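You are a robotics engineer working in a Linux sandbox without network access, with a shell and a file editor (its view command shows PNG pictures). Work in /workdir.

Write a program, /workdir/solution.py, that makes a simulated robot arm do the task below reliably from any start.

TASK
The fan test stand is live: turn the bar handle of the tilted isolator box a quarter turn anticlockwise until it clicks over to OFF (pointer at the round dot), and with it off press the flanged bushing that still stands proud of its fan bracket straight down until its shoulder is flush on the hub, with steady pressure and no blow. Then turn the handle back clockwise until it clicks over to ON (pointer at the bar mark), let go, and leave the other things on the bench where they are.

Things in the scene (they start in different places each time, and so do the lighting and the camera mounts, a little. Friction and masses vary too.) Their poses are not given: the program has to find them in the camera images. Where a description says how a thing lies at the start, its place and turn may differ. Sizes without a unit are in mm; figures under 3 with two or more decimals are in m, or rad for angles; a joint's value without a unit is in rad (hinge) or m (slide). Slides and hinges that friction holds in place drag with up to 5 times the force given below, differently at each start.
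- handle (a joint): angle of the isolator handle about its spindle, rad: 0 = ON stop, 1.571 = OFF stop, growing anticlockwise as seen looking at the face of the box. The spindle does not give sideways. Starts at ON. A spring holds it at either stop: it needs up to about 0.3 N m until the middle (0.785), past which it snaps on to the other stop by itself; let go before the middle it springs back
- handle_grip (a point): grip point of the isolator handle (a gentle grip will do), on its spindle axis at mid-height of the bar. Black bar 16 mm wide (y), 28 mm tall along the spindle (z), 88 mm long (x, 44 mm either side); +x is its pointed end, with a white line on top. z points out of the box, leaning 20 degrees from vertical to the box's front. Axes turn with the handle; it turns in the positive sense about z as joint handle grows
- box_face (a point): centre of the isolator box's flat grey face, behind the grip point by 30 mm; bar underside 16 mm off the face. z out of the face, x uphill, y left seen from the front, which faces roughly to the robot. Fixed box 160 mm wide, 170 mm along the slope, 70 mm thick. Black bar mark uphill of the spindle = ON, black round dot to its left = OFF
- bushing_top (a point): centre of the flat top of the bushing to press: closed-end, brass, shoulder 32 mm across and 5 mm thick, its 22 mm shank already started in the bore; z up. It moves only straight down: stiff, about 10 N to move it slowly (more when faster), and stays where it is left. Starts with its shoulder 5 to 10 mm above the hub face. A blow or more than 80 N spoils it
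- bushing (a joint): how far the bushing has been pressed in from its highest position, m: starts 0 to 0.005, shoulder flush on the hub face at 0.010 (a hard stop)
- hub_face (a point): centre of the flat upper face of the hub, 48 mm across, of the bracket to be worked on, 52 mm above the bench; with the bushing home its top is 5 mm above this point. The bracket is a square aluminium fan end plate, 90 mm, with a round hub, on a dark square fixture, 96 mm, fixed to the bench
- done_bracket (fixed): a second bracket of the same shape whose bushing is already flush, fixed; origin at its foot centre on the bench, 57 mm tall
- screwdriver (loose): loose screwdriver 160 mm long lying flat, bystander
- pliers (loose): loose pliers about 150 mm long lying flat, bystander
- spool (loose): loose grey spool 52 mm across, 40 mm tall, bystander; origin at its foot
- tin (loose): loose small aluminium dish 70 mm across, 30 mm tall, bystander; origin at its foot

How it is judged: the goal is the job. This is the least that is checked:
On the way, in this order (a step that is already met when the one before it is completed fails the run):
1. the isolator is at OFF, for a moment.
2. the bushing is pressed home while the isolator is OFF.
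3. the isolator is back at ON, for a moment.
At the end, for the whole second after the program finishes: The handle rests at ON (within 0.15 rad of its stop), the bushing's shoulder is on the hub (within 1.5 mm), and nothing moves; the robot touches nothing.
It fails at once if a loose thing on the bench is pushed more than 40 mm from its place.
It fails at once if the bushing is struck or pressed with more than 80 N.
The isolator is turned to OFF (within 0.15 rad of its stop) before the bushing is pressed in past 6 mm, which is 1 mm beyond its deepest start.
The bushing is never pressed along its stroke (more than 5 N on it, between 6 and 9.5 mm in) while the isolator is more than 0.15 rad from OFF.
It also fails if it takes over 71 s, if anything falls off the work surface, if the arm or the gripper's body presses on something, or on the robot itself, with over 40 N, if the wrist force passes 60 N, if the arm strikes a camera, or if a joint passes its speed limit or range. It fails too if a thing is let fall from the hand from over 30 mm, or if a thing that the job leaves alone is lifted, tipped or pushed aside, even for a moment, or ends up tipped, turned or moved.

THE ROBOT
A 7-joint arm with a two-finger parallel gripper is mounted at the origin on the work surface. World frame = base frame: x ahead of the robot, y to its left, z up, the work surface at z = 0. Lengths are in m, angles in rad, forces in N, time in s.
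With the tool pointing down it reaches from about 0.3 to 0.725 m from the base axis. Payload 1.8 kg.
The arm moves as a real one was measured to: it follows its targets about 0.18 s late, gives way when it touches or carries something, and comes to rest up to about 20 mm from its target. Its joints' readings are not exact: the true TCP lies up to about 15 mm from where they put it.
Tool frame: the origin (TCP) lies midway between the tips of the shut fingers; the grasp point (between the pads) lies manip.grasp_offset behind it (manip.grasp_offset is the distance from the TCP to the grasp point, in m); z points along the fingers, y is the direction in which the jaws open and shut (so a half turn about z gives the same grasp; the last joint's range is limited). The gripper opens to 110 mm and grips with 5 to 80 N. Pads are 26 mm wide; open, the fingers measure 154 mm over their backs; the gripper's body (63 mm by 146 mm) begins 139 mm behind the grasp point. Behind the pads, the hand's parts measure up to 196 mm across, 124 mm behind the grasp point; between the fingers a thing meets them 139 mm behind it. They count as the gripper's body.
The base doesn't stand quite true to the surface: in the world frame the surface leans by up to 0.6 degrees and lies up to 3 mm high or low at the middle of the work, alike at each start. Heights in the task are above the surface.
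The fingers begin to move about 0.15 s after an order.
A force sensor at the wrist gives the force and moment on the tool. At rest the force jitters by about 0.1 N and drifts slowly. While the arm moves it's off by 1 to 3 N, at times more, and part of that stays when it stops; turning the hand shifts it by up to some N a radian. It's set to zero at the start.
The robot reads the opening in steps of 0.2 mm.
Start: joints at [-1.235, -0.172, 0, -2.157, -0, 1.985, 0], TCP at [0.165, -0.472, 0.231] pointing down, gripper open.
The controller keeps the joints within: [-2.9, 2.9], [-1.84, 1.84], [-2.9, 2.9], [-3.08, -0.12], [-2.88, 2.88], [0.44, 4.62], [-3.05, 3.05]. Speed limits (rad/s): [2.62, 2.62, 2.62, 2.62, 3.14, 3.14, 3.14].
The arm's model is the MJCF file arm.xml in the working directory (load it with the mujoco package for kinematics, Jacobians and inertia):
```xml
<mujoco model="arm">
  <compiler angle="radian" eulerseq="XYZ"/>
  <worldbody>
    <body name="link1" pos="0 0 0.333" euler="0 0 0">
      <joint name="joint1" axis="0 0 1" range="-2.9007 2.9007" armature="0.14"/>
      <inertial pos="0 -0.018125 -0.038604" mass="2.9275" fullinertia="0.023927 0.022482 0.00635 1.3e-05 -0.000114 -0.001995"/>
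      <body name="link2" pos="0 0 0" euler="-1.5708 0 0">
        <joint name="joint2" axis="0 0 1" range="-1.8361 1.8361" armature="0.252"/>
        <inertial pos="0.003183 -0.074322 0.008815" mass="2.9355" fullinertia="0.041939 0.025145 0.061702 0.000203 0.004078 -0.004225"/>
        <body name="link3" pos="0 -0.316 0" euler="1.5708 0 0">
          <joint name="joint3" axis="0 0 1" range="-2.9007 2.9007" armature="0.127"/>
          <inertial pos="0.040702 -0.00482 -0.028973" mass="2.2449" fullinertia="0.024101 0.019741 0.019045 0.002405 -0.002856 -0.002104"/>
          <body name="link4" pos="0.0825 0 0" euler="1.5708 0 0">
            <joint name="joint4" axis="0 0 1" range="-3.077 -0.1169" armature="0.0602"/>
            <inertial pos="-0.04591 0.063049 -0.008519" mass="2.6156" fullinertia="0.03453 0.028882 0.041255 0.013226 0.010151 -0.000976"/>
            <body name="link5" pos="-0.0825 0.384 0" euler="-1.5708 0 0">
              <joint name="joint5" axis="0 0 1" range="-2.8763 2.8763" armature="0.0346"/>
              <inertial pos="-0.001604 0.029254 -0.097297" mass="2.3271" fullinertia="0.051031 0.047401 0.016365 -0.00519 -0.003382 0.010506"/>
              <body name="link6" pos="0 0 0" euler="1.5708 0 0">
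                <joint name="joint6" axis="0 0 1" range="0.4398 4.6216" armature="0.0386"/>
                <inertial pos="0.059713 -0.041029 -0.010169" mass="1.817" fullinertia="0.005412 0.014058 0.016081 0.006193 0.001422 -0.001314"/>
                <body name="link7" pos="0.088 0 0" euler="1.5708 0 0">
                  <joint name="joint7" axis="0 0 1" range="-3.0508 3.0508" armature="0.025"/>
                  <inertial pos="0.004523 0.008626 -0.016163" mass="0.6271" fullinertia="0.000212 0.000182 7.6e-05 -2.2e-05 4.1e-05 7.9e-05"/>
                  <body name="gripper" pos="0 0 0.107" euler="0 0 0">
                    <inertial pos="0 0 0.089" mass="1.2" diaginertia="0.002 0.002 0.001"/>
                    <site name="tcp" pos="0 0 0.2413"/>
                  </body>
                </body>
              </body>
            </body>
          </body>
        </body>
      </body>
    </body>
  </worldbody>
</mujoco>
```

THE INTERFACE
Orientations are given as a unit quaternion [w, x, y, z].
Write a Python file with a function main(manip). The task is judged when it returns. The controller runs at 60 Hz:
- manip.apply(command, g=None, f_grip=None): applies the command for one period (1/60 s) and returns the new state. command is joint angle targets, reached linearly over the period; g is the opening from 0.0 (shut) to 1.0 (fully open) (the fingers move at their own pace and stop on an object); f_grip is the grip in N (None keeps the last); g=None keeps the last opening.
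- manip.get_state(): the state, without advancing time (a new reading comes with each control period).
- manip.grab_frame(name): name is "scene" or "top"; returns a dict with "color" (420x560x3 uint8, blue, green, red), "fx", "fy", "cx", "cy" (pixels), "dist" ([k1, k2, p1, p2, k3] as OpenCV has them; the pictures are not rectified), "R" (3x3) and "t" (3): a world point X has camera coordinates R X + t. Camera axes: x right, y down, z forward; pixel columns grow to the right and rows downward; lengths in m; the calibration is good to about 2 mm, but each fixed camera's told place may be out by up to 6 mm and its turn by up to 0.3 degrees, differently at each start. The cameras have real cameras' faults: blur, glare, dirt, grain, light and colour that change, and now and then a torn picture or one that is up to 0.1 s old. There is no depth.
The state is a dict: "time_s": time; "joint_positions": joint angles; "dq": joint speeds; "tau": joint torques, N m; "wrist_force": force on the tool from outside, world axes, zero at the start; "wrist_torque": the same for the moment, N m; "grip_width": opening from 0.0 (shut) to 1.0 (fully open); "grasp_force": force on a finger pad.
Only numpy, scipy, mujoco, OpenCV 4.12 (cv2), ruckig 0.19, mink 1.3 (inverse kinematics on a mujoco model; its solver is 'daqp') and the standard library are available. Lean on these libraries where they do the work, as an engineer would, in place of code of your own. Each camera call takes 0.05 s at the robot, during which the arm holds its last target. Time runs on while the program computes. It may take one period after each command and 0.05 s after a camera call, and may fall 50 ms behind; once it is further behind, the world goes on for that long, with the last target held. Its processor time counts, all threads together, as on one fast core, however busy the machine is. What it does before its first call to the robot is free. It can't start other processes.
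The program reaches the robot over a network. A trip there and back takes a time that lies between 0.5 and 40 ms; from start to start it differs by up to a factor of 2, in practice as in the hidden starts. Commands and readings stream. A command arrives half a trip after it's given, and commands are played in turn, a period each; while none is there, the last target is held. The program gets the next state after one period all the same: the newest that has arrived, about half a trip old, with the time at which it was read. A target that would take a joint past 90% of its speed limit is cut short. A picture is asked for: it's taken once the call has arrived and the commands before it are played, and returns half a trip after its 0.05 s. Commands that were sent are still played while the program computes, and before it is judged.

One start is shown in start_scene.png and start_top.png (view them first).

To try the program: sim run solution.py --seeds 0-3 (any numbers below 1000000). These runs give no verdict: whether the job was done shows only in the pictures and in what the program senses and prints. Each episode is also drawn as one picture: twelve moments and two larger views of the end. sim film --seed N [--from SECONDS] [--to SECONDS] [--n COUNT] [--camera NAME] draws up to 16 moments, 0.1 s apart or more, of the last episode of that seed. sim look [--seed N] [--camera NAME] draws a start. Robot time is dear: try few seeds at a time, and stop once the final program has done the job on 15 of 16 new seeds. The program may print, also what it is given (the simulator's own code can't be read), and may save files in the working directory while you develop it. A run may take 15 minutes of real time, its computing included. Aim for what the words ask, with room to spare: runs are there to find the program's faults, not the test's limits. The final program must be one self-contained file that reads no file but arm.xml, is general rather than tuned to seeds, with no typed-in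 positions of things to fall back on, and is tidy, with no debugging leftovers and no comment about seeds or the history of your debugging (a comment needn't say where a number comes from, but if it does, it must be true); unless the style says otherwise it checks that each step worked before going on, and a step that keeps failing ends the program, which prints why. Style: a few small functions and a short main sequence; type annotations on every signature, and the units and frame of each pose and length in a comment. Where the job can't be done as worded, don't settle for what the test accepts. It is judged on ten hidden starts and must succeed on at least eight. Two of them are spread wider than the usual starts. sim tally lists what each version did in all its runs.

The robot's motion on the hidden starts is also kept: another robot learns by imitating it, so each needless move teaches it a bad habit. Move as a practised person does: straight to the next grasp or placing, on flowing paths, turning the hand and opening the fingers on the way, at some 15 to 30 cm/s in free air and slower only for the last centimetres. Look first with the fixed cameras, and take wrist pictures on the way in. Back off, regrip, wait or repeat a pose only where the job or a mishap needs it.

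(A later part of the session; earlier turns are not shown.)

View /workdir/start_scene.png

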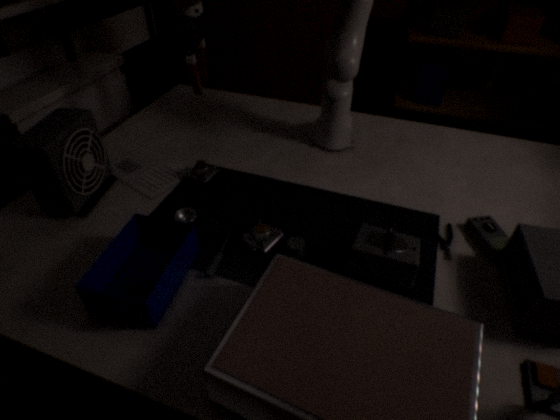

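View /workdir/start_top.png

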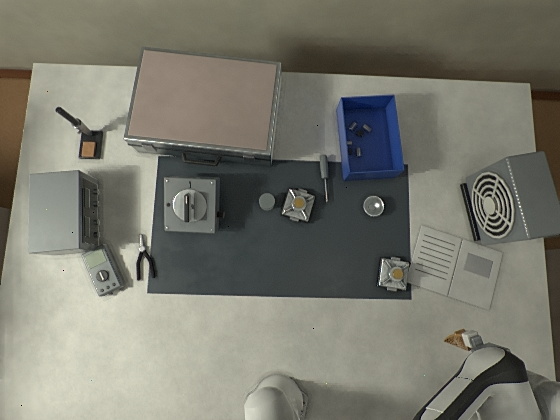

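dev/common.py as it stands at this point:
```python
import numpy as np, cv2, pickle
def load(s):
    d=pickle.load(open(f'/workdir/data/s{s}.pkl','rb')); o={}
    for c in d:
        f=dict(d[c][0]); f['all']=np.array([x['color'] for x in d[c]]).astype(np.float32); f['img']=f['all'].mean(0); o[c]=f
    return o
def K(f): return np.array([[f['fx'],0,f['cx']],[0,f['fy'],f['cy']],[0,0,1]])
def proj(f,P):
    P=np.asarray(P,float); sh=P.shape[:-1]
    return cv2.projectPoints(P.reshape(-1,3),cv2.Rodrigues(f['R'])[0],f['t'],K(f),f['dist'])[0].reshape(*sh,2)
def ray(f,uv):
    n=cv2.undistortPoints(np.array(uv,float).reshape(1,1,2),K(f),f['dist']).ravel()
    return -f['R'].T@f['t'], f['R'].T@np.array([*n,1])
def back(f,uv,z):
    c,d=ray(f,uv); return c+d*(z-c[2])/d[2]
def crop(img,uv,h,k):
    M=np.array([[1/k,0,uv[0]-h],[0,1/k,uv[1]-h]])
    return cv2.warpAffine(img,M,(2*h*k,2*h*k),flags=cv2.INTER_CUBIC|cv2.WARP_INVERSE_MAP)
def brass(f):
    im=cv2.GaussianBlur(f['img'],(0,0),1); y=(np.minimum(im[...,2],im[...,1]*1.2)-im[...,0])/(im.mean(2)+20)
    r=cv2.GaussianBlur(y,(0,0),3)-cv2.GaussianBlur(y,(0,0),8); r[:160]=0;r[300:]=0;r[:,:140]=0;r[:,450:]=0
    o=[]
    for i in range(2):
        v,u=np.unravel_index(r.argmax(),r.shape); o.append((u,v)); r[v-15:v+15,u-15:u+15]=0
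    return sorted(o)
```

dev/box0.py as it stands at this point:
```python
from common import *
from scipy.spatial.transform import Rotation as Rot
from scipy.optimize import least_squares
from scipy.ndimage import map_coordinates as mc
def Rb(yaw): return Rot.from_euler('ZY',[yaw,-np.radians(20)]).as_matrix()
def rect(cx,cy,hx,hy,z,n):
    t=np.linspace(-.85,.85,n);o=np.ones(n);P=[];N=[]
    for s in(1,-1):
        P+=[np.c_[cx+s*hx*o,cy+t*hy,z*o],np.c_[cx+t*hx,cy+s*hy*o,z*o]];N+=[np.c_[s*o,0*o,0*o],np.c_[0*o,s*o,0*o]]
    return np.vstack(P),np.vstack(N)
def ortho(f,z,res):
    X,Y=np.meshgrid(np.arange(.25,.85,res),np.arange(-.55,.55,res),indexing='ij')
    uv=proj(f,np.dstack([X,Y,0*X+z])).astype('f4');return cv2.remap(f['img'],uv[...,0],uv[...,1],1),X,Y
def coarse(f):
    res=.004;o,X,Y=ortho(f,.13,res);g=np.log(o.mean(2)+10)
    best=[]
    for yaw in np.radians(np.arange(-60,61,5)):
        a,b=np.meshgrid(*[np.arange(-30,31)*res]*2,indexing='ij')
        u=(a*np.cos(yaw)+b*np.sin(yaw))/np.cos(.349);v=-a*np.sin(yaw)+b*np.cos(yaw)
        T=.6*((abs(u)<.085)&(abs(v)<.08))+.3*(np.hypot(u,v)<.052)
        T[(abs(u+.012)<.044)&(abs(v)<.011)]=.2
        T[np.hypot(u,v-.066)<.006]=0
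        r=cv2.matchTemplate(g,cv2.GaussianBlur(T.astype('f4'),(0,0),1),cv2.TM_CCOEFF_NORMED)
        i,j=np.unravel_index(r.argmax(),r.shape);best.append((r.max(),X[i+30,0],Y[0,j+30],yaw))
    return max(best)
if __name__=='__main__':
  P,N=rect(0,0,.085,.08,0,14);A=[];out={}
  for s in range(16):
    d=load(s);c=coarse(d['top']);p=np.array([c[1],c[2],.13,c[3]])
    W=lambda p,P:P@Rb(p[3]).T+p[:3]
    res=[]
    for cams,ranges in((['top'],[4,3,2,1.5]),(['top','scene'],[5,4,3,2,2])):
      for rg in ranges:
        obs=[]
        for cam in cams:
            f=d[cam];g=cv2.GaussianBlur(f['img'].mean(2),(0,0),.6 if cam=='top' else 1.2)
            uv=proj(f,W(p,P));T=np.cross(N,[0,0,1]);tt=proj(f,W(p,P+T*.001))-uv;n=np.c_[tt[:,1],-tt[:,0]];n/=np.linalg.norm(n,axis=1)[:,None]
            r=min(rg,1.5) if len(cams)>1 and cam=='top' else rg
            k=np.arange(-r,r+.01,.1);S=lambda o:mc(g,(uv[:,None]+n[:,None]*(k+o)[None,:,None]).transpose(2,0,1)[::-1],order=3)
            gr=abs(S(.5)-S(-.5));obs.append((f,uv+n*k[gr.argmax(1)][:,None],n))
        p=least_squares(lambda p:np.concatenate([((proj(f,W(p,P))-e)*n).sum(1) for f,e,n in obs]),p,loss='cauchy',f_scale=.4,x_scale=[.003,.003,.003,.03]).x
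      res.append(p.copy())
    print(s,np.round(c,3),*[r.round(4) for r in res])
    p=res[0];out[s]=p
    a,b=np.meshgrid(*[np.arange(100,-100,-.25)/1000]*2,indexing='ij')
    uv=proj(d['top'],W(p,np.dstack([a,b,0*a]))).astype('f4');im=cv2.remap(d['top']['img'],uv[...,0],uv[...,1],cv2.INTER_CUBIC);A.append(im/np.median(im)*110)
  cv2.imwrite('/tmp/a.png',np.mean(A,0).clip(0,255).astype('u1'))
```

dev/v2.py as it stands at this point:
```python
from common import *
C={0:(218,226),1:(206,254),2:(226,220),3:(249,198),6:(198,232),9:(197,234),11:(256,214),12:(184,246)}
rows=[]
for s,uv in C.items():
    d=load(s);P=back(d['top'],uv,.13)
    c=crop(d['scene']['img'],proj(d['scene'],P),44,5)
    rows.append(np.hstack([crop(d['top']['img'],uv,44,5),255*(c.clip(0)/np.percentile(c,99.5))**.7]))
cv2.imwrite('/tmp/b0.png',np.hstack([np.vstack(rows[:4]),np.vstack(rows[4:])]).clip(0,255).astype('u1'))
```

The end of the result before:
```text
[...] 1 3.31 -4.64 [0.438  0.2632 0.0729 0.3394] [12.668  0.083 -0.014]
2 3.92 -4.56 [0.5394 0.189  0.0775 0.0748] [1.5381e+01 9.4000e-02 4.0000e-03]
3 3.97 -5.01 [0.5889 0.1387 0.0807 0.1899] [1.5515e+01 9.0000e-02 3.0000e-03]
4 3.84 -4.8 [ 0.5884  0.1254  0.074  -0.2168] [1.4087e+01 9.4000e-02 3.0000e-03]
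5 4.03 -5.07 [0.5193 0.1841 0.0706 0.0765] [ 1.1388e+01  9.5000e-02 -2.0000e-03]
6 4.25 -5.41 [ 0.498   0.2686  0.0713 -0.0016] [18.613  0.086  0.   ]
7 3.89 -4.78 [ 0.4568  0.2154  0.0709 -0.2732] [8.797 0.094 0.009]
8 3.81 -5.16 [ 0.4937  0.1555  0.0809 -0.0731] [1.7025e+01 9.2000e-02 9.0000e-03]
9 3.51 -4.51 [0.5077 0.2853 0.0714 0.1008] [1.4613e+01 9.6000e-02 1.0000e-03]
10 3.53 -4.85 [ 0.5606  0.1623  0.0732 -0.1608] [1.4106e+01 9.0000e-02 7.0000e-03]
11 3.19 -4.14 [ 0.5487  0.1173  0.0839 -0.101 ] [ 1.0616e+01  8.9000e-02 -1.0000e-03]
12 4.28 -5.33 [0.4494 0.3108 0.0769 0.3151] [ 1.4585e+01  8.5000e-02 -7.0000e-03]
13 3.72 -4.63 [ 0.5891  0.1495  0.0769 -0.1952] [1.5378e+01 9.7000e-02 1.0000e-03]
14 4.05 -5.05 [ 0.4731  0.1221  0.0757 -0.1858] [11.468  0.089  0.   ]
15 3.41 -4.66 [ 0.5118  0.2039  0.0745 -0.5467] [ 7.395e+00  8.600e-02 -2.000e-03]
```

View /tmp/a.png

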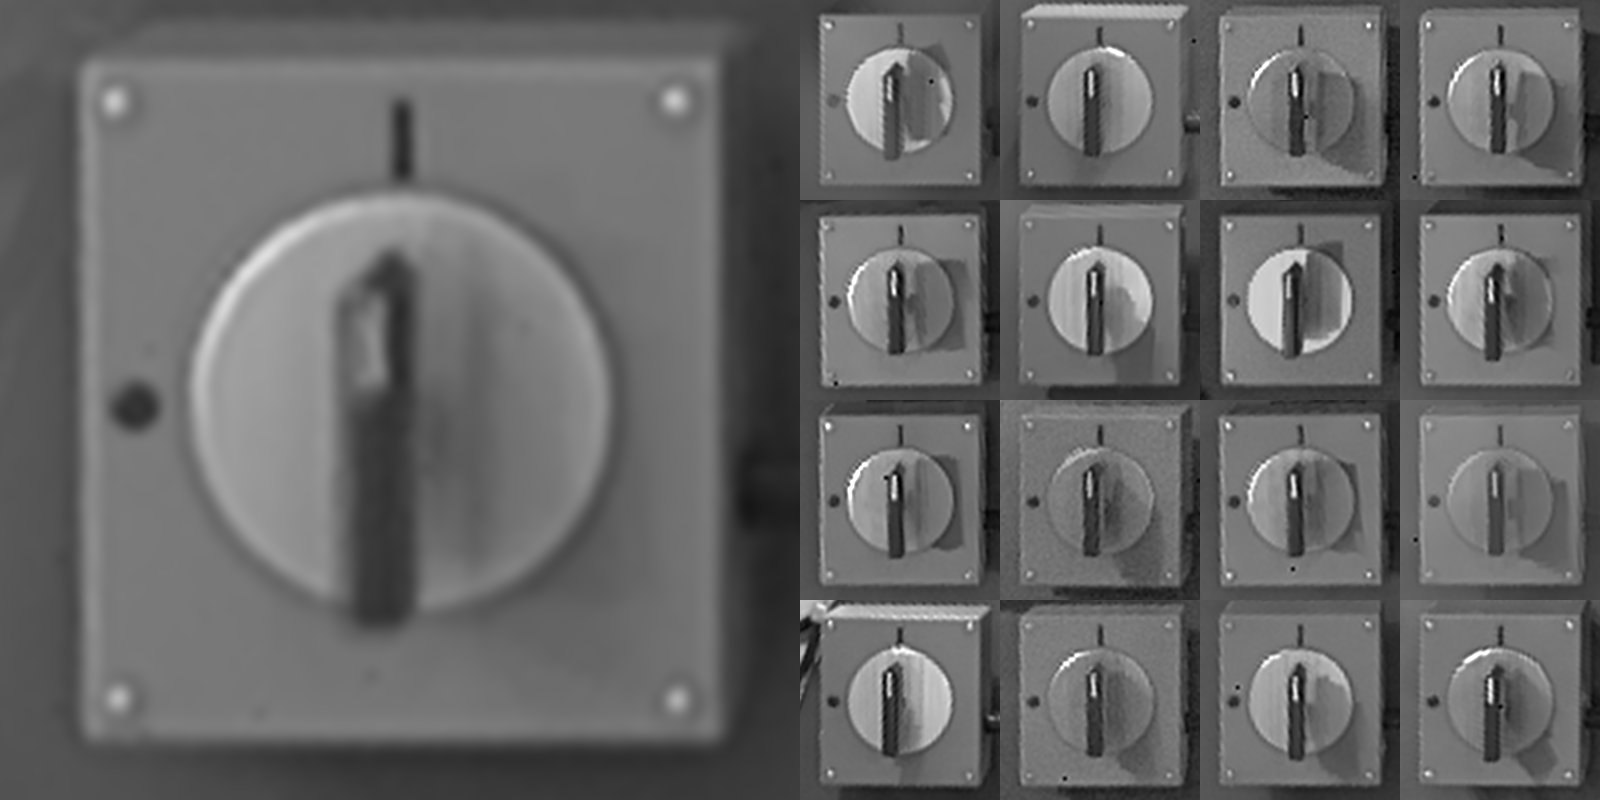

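```bash
cd /workdir; cat > dev/exp1.py <<'E'
import numpy as np, mujoco, mink, pickle
from scipy.spatial.transform import Rotation as Rot, Slerp
M=mujoco.MjModel.from_xml_path('arm.xml')
def main(manip):
    cfg=mink.Configuration(M); ms=mink.Configuration(M)
    q0=np.array([-1.235,-0.172,0,-2.157,0,1.985,0]);cfg.update(q0)
    task=mink.FrameTask('tcp','site',1.,.3);post=mink.PostureTask(M,1e-3);post.set_target(q0)
    def fk(c):
        T=c.get_transform_frame_to_world('tcp','site');return T.translation(),T.rotation().as_matrix()
    log=[];pics=[];st={'p':fk(cfg)[0],'R':fk(cfg)[1]}
    def step(p,R,g=None):
        task.set_target(mink.SE3.from_rotation_and_translation(mink.SO3.from_matrix(R),p))
        cfg.integrate_inplace(mink.solve_ik(cfg,[task,post],1/60,'daqp',1e-6),1/60)
        s=manip.apply(cfg.q,g,30);ms.update(s['joint_positions']);pm,Rm=fk(ms)
        st.update(p=p,R=R,s=s,pm=pm,Rm=Rm);log.append(dict(s,cmd=cfg.q.copy(),p=p,R=R,pm=pm,Rm=Rm));return s
    def move(p,R,T,g=None):
        p0=st['p'];sl=Slerp([0,1],Rot.from_matrix([st['R'],R]))
        for t in np.linspace(0,1,int(T*60)):
            u=t**3*(10-15*t+6*t*t);step(p0+(p-p0)*min(u,1),sl(min(u,1)).as_matrix(),g)
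    def hold(T):
        for i in range(int(T*60)):step(st['p'],st['R'])
    def snap():
        pics.append((st['pm'],st['Rm'],{c:[manip.grab_frame(c) for i in range(3)] for c in('top','scene')}))
        print((st['pm']-st['p']).round(4),Rot.from_matrix(st['Rm']@st['R'].T).as_rotvec().round(3),st['s']['wrist_force'].round(1))
    D=np.diag([1,-1,-1.])
    Rb=Rot.from_euler('ZY',[-.0016,-np.radians(20)]).as_matrix();c=np.array([.496,.263,.092])
    hold(.2);snap()
    move(c+Rb[:,2]*.11,Rb@D,3.5,.5);hold(1);snap()
    move(c+Rb[:,2]*.11,Rb@Rot.from_euler('z',1.57).as_matrix()@D,1.5,0);hold(1);snap()
    p=c+Rb[:,2]*.11
    for i in range(400):
        p=p-Rb[:,2]*.025/60;s=step(p,st['R'])
        if i==20:f0=s['wrist_force']
        if i>20 and (s['wrist_force']-f0)@Rb[:,2]>15:break
    print('handle top',Rb.T@(st['pm']-c));snap()
    move(c+Rb[:,2]*.13,st['R'],1.2)
    for b,yaw in(([.473,-.014],0),([.489,-.324],1.)):
        R=Rot.from_euler('z',yaw).as_matrix()@D
        move(np.r_[b,.2],R,2);move(np.r_[b,.11],R,1);hold(1);snap()
        p=st['p']-np.r_[(st['pm']-st['p'])[:2],0]
        for i in range(700):
            p=p-[0,0,.015/60];s=step(p,R)
            if i==20:f0=s['wrist_force']
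            if i>20 and s['wrist_force'][2]-f0[2]>50:break
        hold(.5);snap();move(np.r_[b,.2],R,2)
    pickle.dump((log,pics),open('data/exp1.pkl','wb'))
E
sim run dev/exp1.py --seeds 6
```

```text
seed 6: ran (44.85 s, 0.07 s of it while the program computed)
  peaks (forces smoothed over 0.04 s; joint_speed as a share of its limit): {'wrist_N': 55.8, 'joint_speed': 0.55}
  printed:
    [-0.0001  0.0003 -0.004 ] [ 0.007  0.003 -0.   ] [ 0.   0.1 -0. ]
    [-0.0077 -0.0014 -0.0067] [0.003 0.025 0.016] [-4.7 -1.2 -1.1]
    [-0.0058 -0.0026 -0.007 ] [-0.001  0.022 -0.02 ] [-4.  -7.2 -0.8]
    handle top [-0.00460059  0.00046027  0.04618113]
    [-0.0077  0.0005  0.0078] [-0.011  0.02   0.011] [-12.5  -9.   12.7]
    [-0.0028  0.0046 -0.0048] [0.027 0.02  0.016] [-5.2 -1.1  0.2]
    [-0.0004  0.0039  0.0583] [-0.047  0.014  0.012] [-22.4  10.1  52.2]
    [ 0.0001  0.0053 -0.0066] [0.029 0.01  0.017] [-6.4 -5.1  0. ]
    [-0.0006  0.0031  0.0754] [-0.03   0.031  0.008] [-15.4   8.9  51. ]
seed 6 drawn, picture: /workdir/pics/film_17_6.png
1 run
```

```bash
cd /workdir/dev; python -c "import matplotlib" ; cat > plot.py <<'E'
import numpy as np, cv2
def plot(panels,fn,W=1600,H=230):
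    out=[]
    for name,t,Y in panels:
        Y=np.array(Y).reshape(len(t),-1);im=np.full((H,W,3),255,'u1');lo,hi=Y.min(),Y.max()+1e-9;t=np.array(t)
        X=lambda x:60+(x-t.min())/(np.ptp(t))*(W-70);V=lambda y:H-15-(y-lo)/(hi-lo)*(H-30)
        def ticks(a,b,n):
            s=10**np.floor(np.log10((b-a)/n));s*=min(k for k in(1,2,5,10) if (b-a)/(s*k)<=n);return np.arange(np.ceil(a/s),np.floor(b/s)+1)*s
        for y in ticks(lo,hi,8):cv2.line(im,(60,int(V(y))),(W,int(V(y))),(225,)*3);cv2.putText(im,'%.4g'%y,(2,int(V(y))+4),0,.4,(0,0,0))
        for x in ticks(t.min(),t.max(),30):cv2.line(im,(int(X(x)),0),(int(X(x)),H),(225,)*3);cv2.putText(im,'%.4g'%x,(int(X(x)),H-2),0,.4,(0,0,0))
        for y,c in zip(Y.T,[(0,0,220),(0,160,0),(220,0,0),(0,0,0),(200,0,200),(0,160,200),(160,160,0)]):cv2.polylines(im,[np.c_[X(t),V(y)].astype('i4')],False,c,1,16)
        cv2.putText(im,name,(70,14),0,.5,(0,0,0));out.append(im)
    cv2.imwrite(fn,np.vstack(out))
E
cat > a1.py <<'E'
from common import *;from plot import plot
L,pics=pickle.load(open('../data/exp1.pkl','rb'));A={k:np.array([l[k] for l in L]) for k in L[0]};t=A['time_s']
plot([('pm',t,A['pm']),('err',t,A['pm']-A['p']),('F',t,A['wrist_force']),('T',t,A['wrist_torque']),('dq',t,A['joint_positions']-A['cmd']),('z',t,A['pm'][:,2].clip(0,.085)),('g',t,A['grip_width'])],'/tmp/a.png')
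rows=[]
for p,R,d in pics:
    r=[]
    for c in d:
        f=d[c][0];im=np.mean([x['color'] for x in d[c]],0).astype('f4');x=crop(im,proj(f,p),44,5)
        if c=='scene':x=255*(x.clip(0)/np.percentile(x,99.5))**.7
        cv2.circle(x,(220,220),3,(0,255,0),-1);r.append(x)
    rows.append(np.hstack(r))
cv2.imwrite('/tmp/b0.png',np.hstack([np.vstack(rows[:4]),np.vstack(rows[4:])]).clip(0,255).astype('u1'))
E
python a1.py
```

View /tmp/a.png

View /tmp/b0.png

View /workdir/pics/film_17_6.png

```text
Traceback (most recent call last):
  File "<string>", line 1, in <module>
    import matplotlib
ModuleNotFoundError: No module named 'matplotlib'
```

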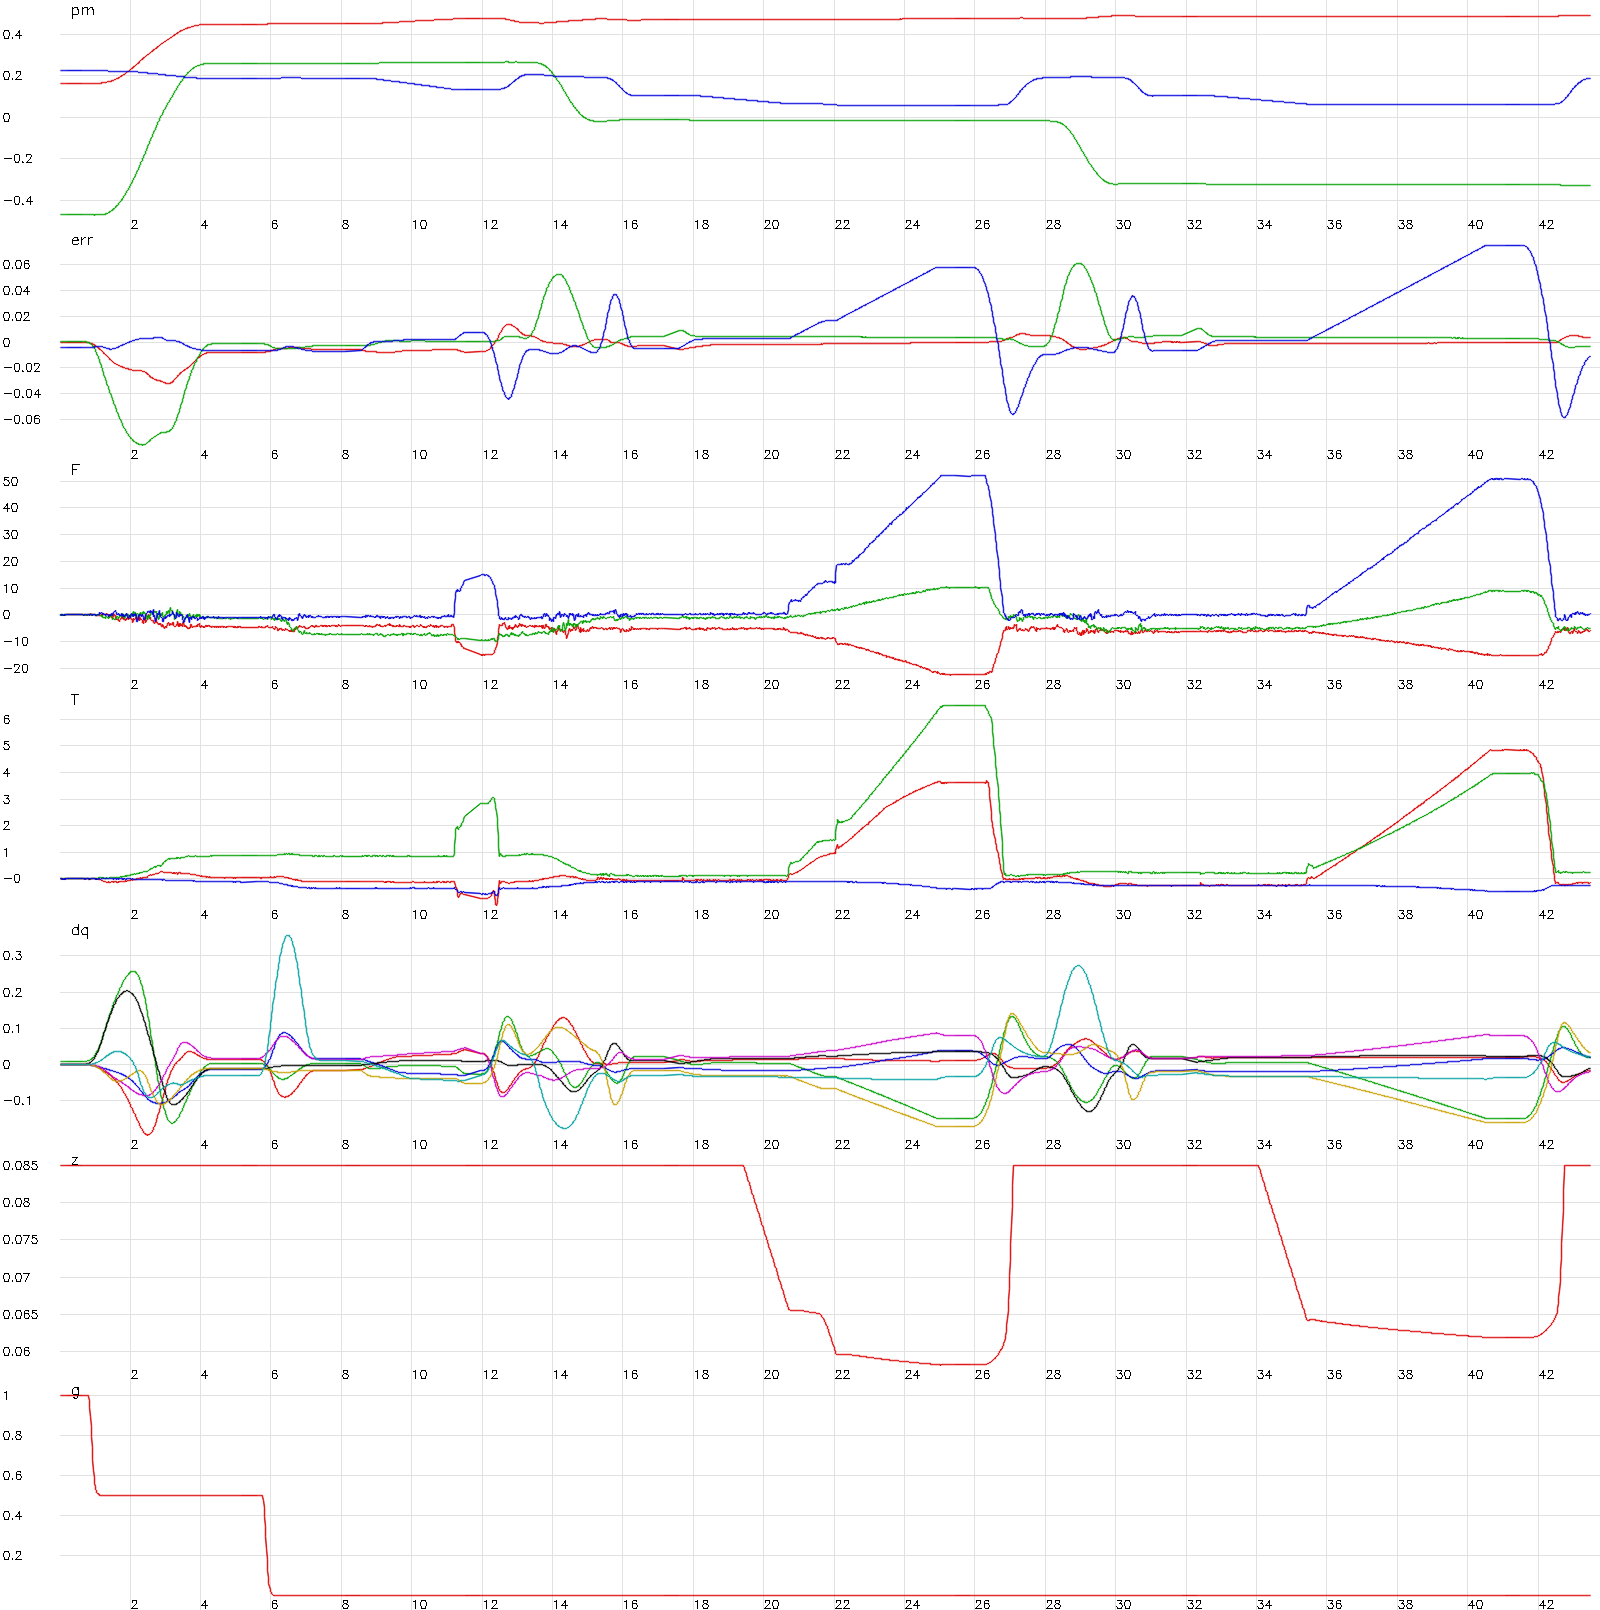

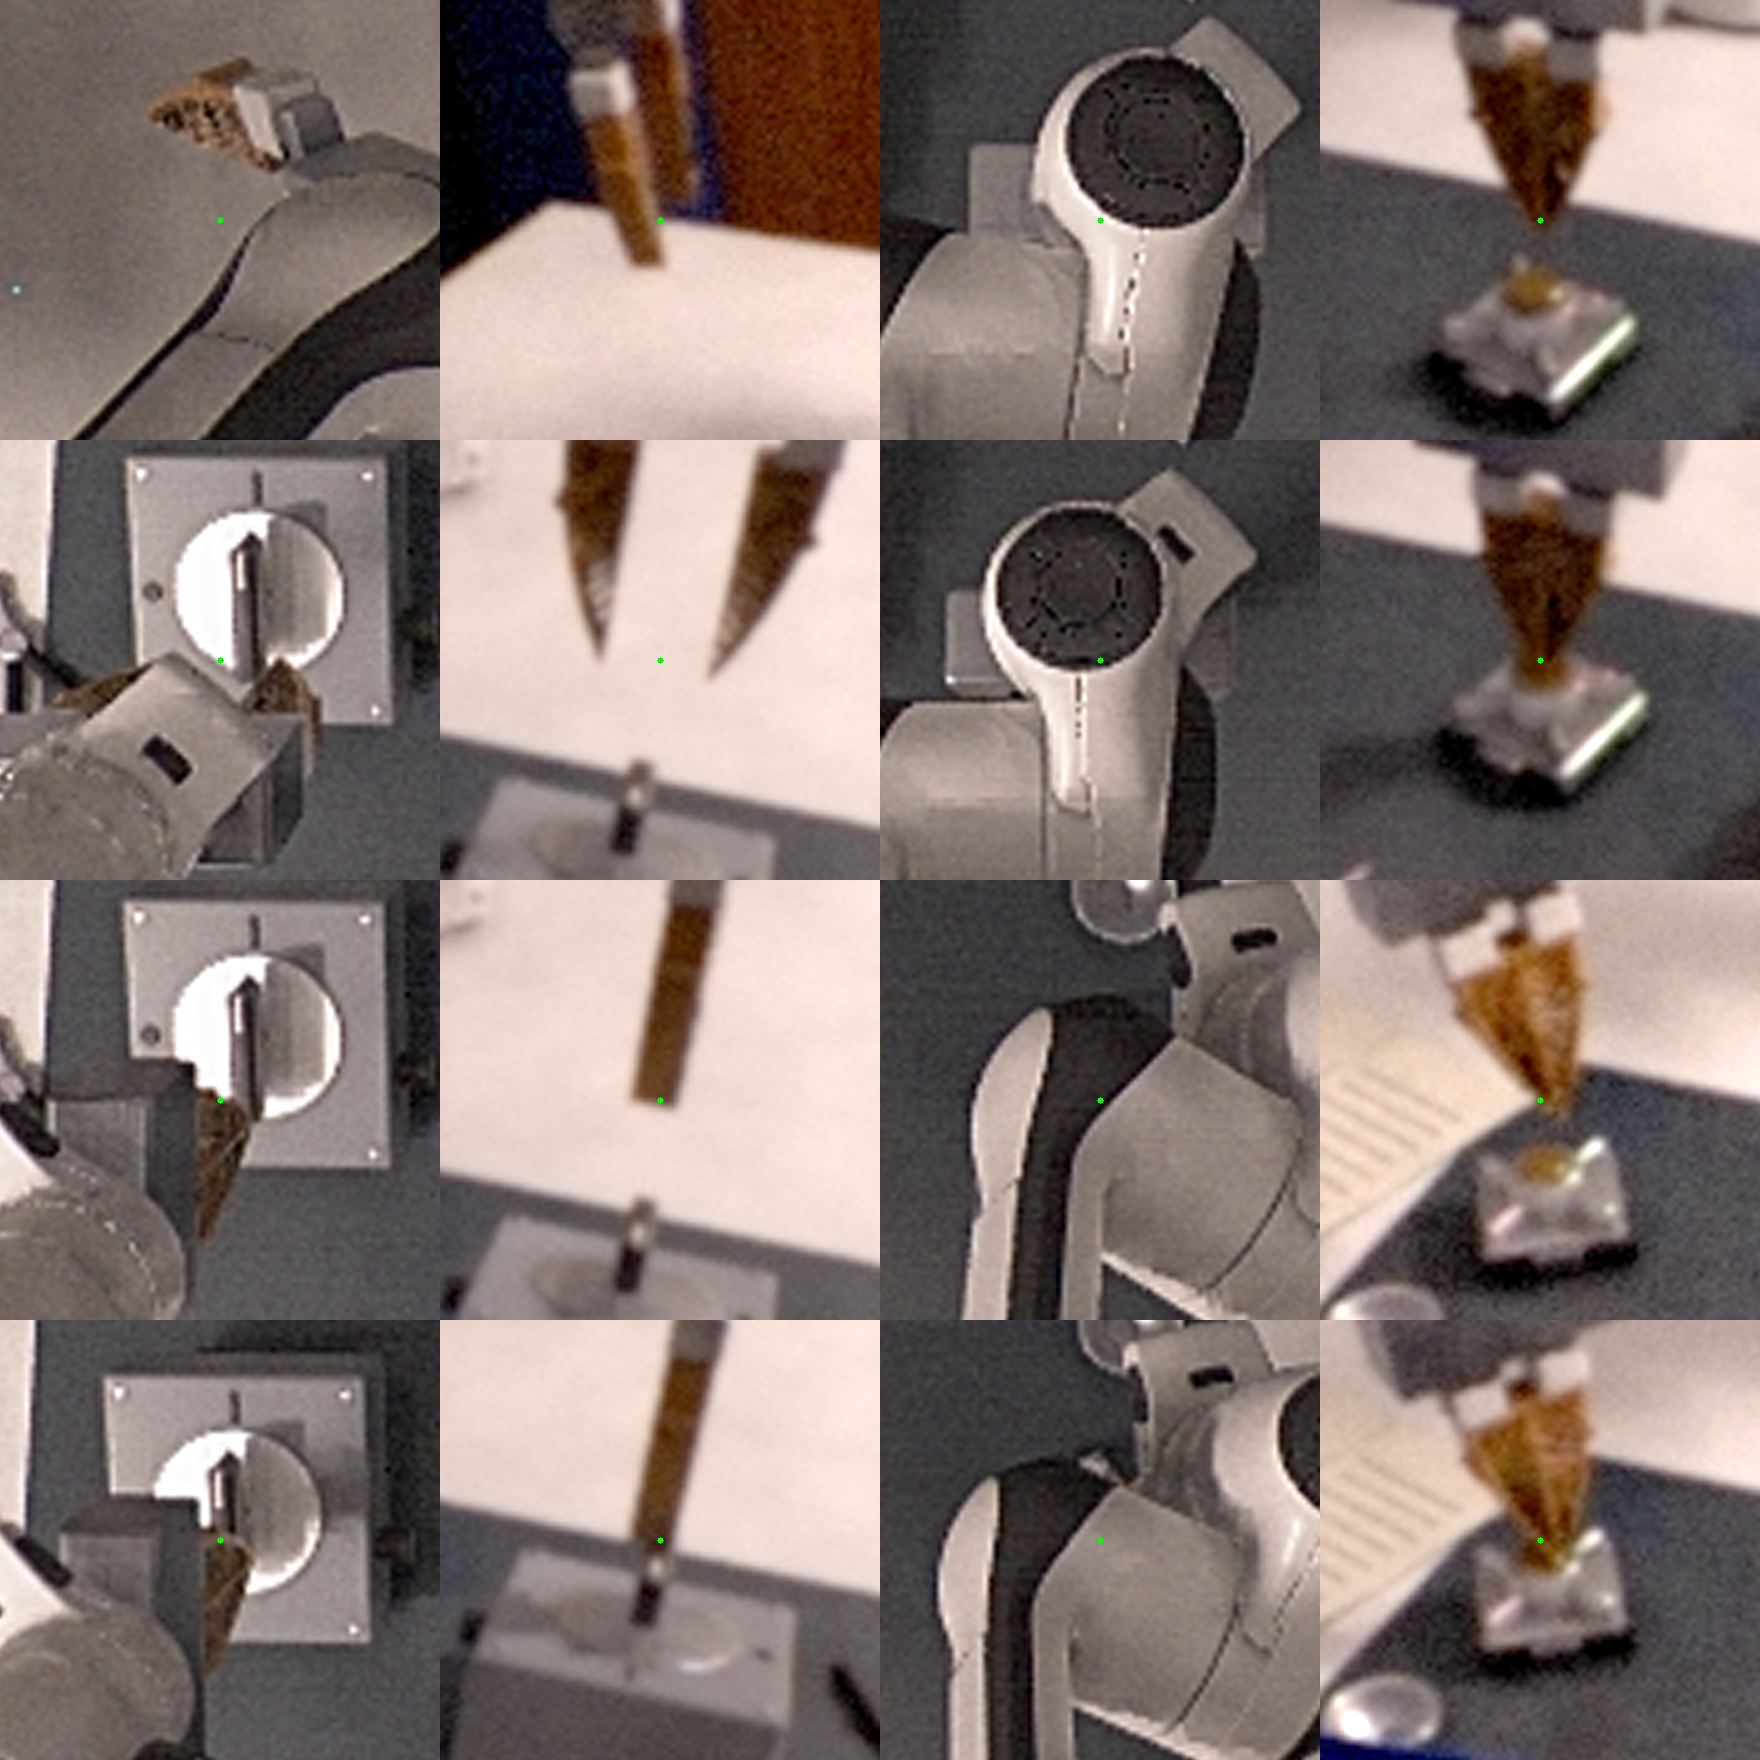

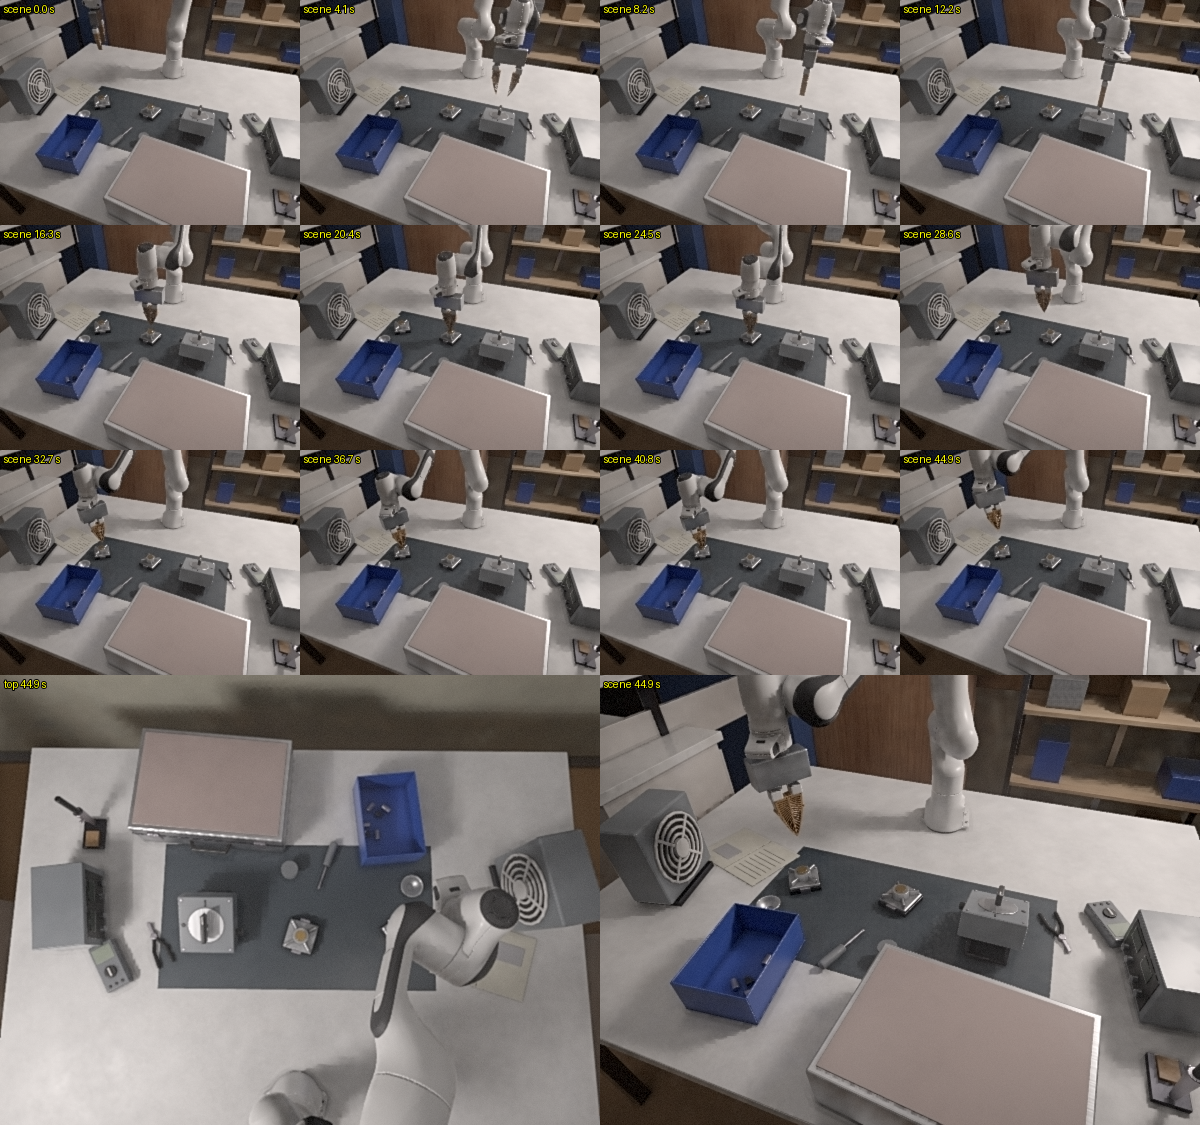

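```bash
cd /workdir/dev; cat > br.py <<'E'
from common import *
from scipy.optimize import minimize
from scipy.ndimage import map_coordinates as mc
def pj(f,P): return np.moveaxis(proj(f,P),-1,0)[::-1]
def ring(r,n=48):
    a=np.arange(n)*2*np.pi/n;return np.c_[r*np.cos(a),r*np.sin(a),0*a]
def nm(fn,p,st): p=np.array(p,float);return minimize(fn,p,method='Nelder-Mead',options=dict(initial_simplex=np.vstack([p,p+np.diag(st)]),xatol=2e-5,fatol=1e-3)).x
def circ(f,g,P,r,dr,sat):
    def c(p):
        Q=np.r_[p,P[2]];return -np.tanh((mc(g,pj(f,Q+ring(r-dr)),order=1)-mc(g,pj(f,Q+ring(r+dr)),order=1))/sat).mean()
    return np.r_[nm(c,P[:2],[.001,.001]),P[2]]
def up(g,k=1): return g
A=[]
for s in range(16):
    d=load(s);f=d['top'];im=f['img'];f2=d['scene'];C=-f['R'].T@f['t']
    ch=cv2.GaussianBlur(np.log((im[...,2]+10)/(im[...,0]+10)),(0,0),.7);g=cv2.GaussianBlur(np.log(im.mean(2)+10),(0,0),.6)
    i2=cv2.GaussianBlur(f2['img'],(0,0),1.2);o=[];row=[]
    for uv in brass(f):
        P=circ(f,ch,back(f,uv,.0545),.016,.003,2);H=circ(f,g,np.r_[P[:2],.052],.024,.002,.3)
        v=(P-C)[:2]/(C[2]-P[2]);h=(P-H)[:2]@v/(v@v);perp=np.cross(np.r_[v/np.linalg.norm(v),0],P-H)[2]
        u0=proj(f2,P);x,y=np.round(u0).astype(int);w=i2[y-14:y+15,x-14:x+15]
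        ref=np.median(i2[100:300,100:450].reshape(-1,3),0)
        bright=i2[...,1]>np.percentile(i2[...,1],80);wb=i2[bright].mean(0);w=w/wb
        c2=w[...,2]-w[...,0]-.25*w[...,1]
        b=cv2.GaussianBlur(c2,(0,0),2);j,i=np.unravel_index(b[6:-6,6:-6].argmax(),(17,17));j+=6;i+=6
        yy,xx=np.mgrid[:29,:29];W=(c2-.35*b[j,i]).clip(0)*(np.hypot(yy-j,xx-i)<7);u=np.array([(W*xx).sum(),(W*yy).sum()])/W.sum()+[x-14,y-14]
        c,r=ray(f2,u);sol=np.linalg.lstsq(np.c_[(P-C)/(P-C)[2],-r],c-P,rcond=None);miss=np.sqrt(sol[1][0])
        o.append((h*1e3,np.linalg.norm(v),perp*1e3,sol[0][0]*1e3,miss*1e3))
        row.append(cv2.resize(c2/b[j,i]*200,None,fx=4,fy=4,interpolation=3))
    A.append(np.hstack(row))
    print('%2d'%s,*['| h %5.1f v %.2f perp %5.2f tri %5.1f miss %4.1f'%x for x in o],' dTri %5.1f'%(o[0][3]-o[1][3]))
cv2.imwrite('/tmp/a.png',np.vstack([np.hstack(A[i*4:i*4+4]) for i in range(4)]).clip(0,255).astype('u1'))
E
python br.py
```

View /tmp/a.png

```text
 0 | h   9.8 v 0.19 perp -0.42 tri  11.5 miss  2.0 | h  18.3 v 0.30 perp  0.35 tri  18.5 miss  3.9  dTri  -7.0
 1 | h   2.4 v 0.18 perp -0.53 tri  -9.5 miss  9.5 | h   7.8 v 0.26 perp -1.13 tri -12.3 miss  8.5  dTri   2.8
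 2 | h   3.4 v 0.19 perp -0.34 tri   1.2 miss  6.9 | h  11.8 v 0.21 perp -0.93 tri   5.1 miss  7.6  dTri  -3.9
 3 | h   2.5 v 0.13 perp -0.50 tri  -3.9 miss  3.9 | h  11.4 v 0.31 perp -0.45 tri   3.2 miss  4.9  dTri  -7.1
 4 | h   3.3 v 0.21 perp -0.25 tri   0.4 miss  1.7 | h   6.8 v 0.36 perp -0.07 tri   1.0 miss  2.2  dTri  -0.6
 5 | h  11.7 v 0.21 perp -0.52 tri   3.3 miss  4.3 | h   2.0 v 0.32 perp -0.01 tri  -2.2 miss  5.9  dTri   5.5
 6 | h  26.7 v 0.06 perp -0.76 tri  -2.8 miss  0.2 | h   0.6 v 0.28 perp  0.53 tri  -5.0 miss  1.1  dTri   2.2
 7 | h   3.4 v 0.19 perp -0.04 tri   1.7 miss  6.3 | h  18.1 v 0.27 perp -0.42 tri  10.4 miss  8.7  dTri  -8.6
 8 | h  18.5 v 0.12 perp -0.92 tri   0.0 miss  1.3 | h   0.0 v 0.24 perp  0.57 tri  -5.1 miss  0.8  dTri   5.1
 9 | h  18.2 v 0.12 perp -1.12 tri   7.4 miss  3.0 | h  -0.3 v 0.36 perp  0.00 tri   2.4 miss  5.7  dTri   5.1
10 | h  17.3 v 0.24 perp -0.81 tri   1.4 miss  3.8 | h  -1.3 v 0.18 perp  0.31 tri  -4.5 miss  3.5  dTri   6.0
11 | h  14.8 v 0.09 perp -0.59 tri   1.0 miss  2.7 | h   2.5 v 0.35 perp  0.48 tri  -4.4 miss  2.4  dTri   5.4
12 | h   3.9 v 0.17 perp  0.35 tri  -5.7 miss  3.7 | h  19.6 v 0.34 perp -0.78 tri  -3.4 miss  1.1  dTri  -2.3
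13 | h   0.8 v 0.16 perp  0.46 tri   3.9 miss  1.2 | h  12.6 v 0.35 perp -1.44 tri  10.5 miss  3.3  dTri  -6.6
14 | h  11.8 v 0.16 perp -0.47 tri  -1.2 miss  1.0 | h  -0.4 v 0.34 perp  0.26 tri  -3.0 miss  1.7  dTri   1.7
15 | h   9.7 v 0.19 perp -0.97 tri  -5.9 miss  4.2 | h  -0.7 v 0.37 perp  0.60 tri  -4.0 miss  0.4  dTri  -1.9
```

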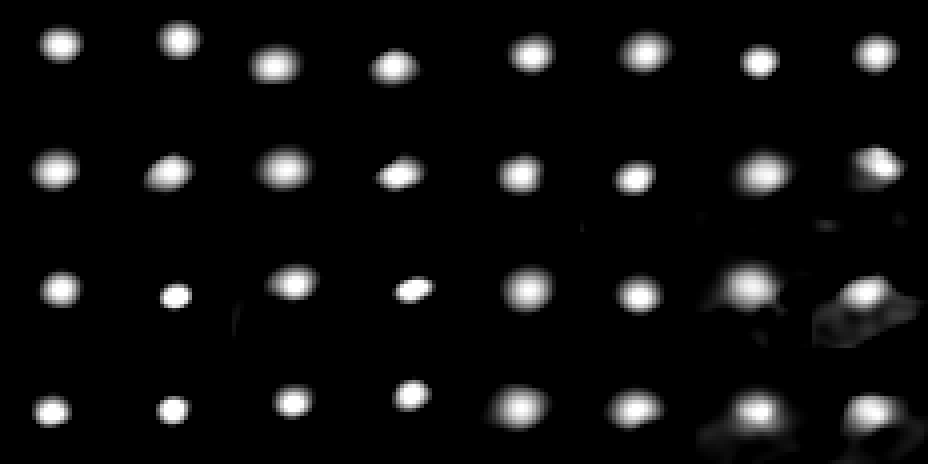

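```bash
cd /workdir/dev; cat > br2.py <<'E'
exec(open('br.py').read().split('A=[]')[0])
A=[]
for s in range(16):
    d=load(s);f=d['top'];im=f['img']
    ch=cv2.GaussianBlur(np.log((im[...,2]+10)/(im[...,0]+10)),(0,0),.7);g=cv2.GaussianBlur(np.log(im.mean(2)+10),(0,0),.6)
    for uv in brass(f):
        P=circ(f,ch,back(f,uv,.0545),.016,.003,2);H=circ(f,g,np.r_[P[:2],.052],.024,.002,.3)
        a,b=np.meshgrid(*[np.linspace(.036,-.036,216)]*2,indexing='ij');q=proj(f,np.dstack([a,b,0*a])+H).astype('f4')
        x=cv2.remap(im,q[...,0],q[...,1],cv2.INTER_LANCZOS4);x=(x/np.median(x)*120).clip(0,255).astype('u1')
        for Q,r in((P,.016),(H,.024)):
            for p in Q-H+ring(r,16):cv2.circle(x,(int(108-p[1]*3000),int(108-p[0]*3000)),1,(0,0,255),-1)
        cv2.putText(x,str(s),(2,14),0,.5,(0,255,0));A.append(x)
cv2.imwrite('/tmp/a.png',np.vstack([np.hstack(A[i*8:i*8+8]) for i in range(4)]))
E
python br2.py
```

View /tmp/a.png

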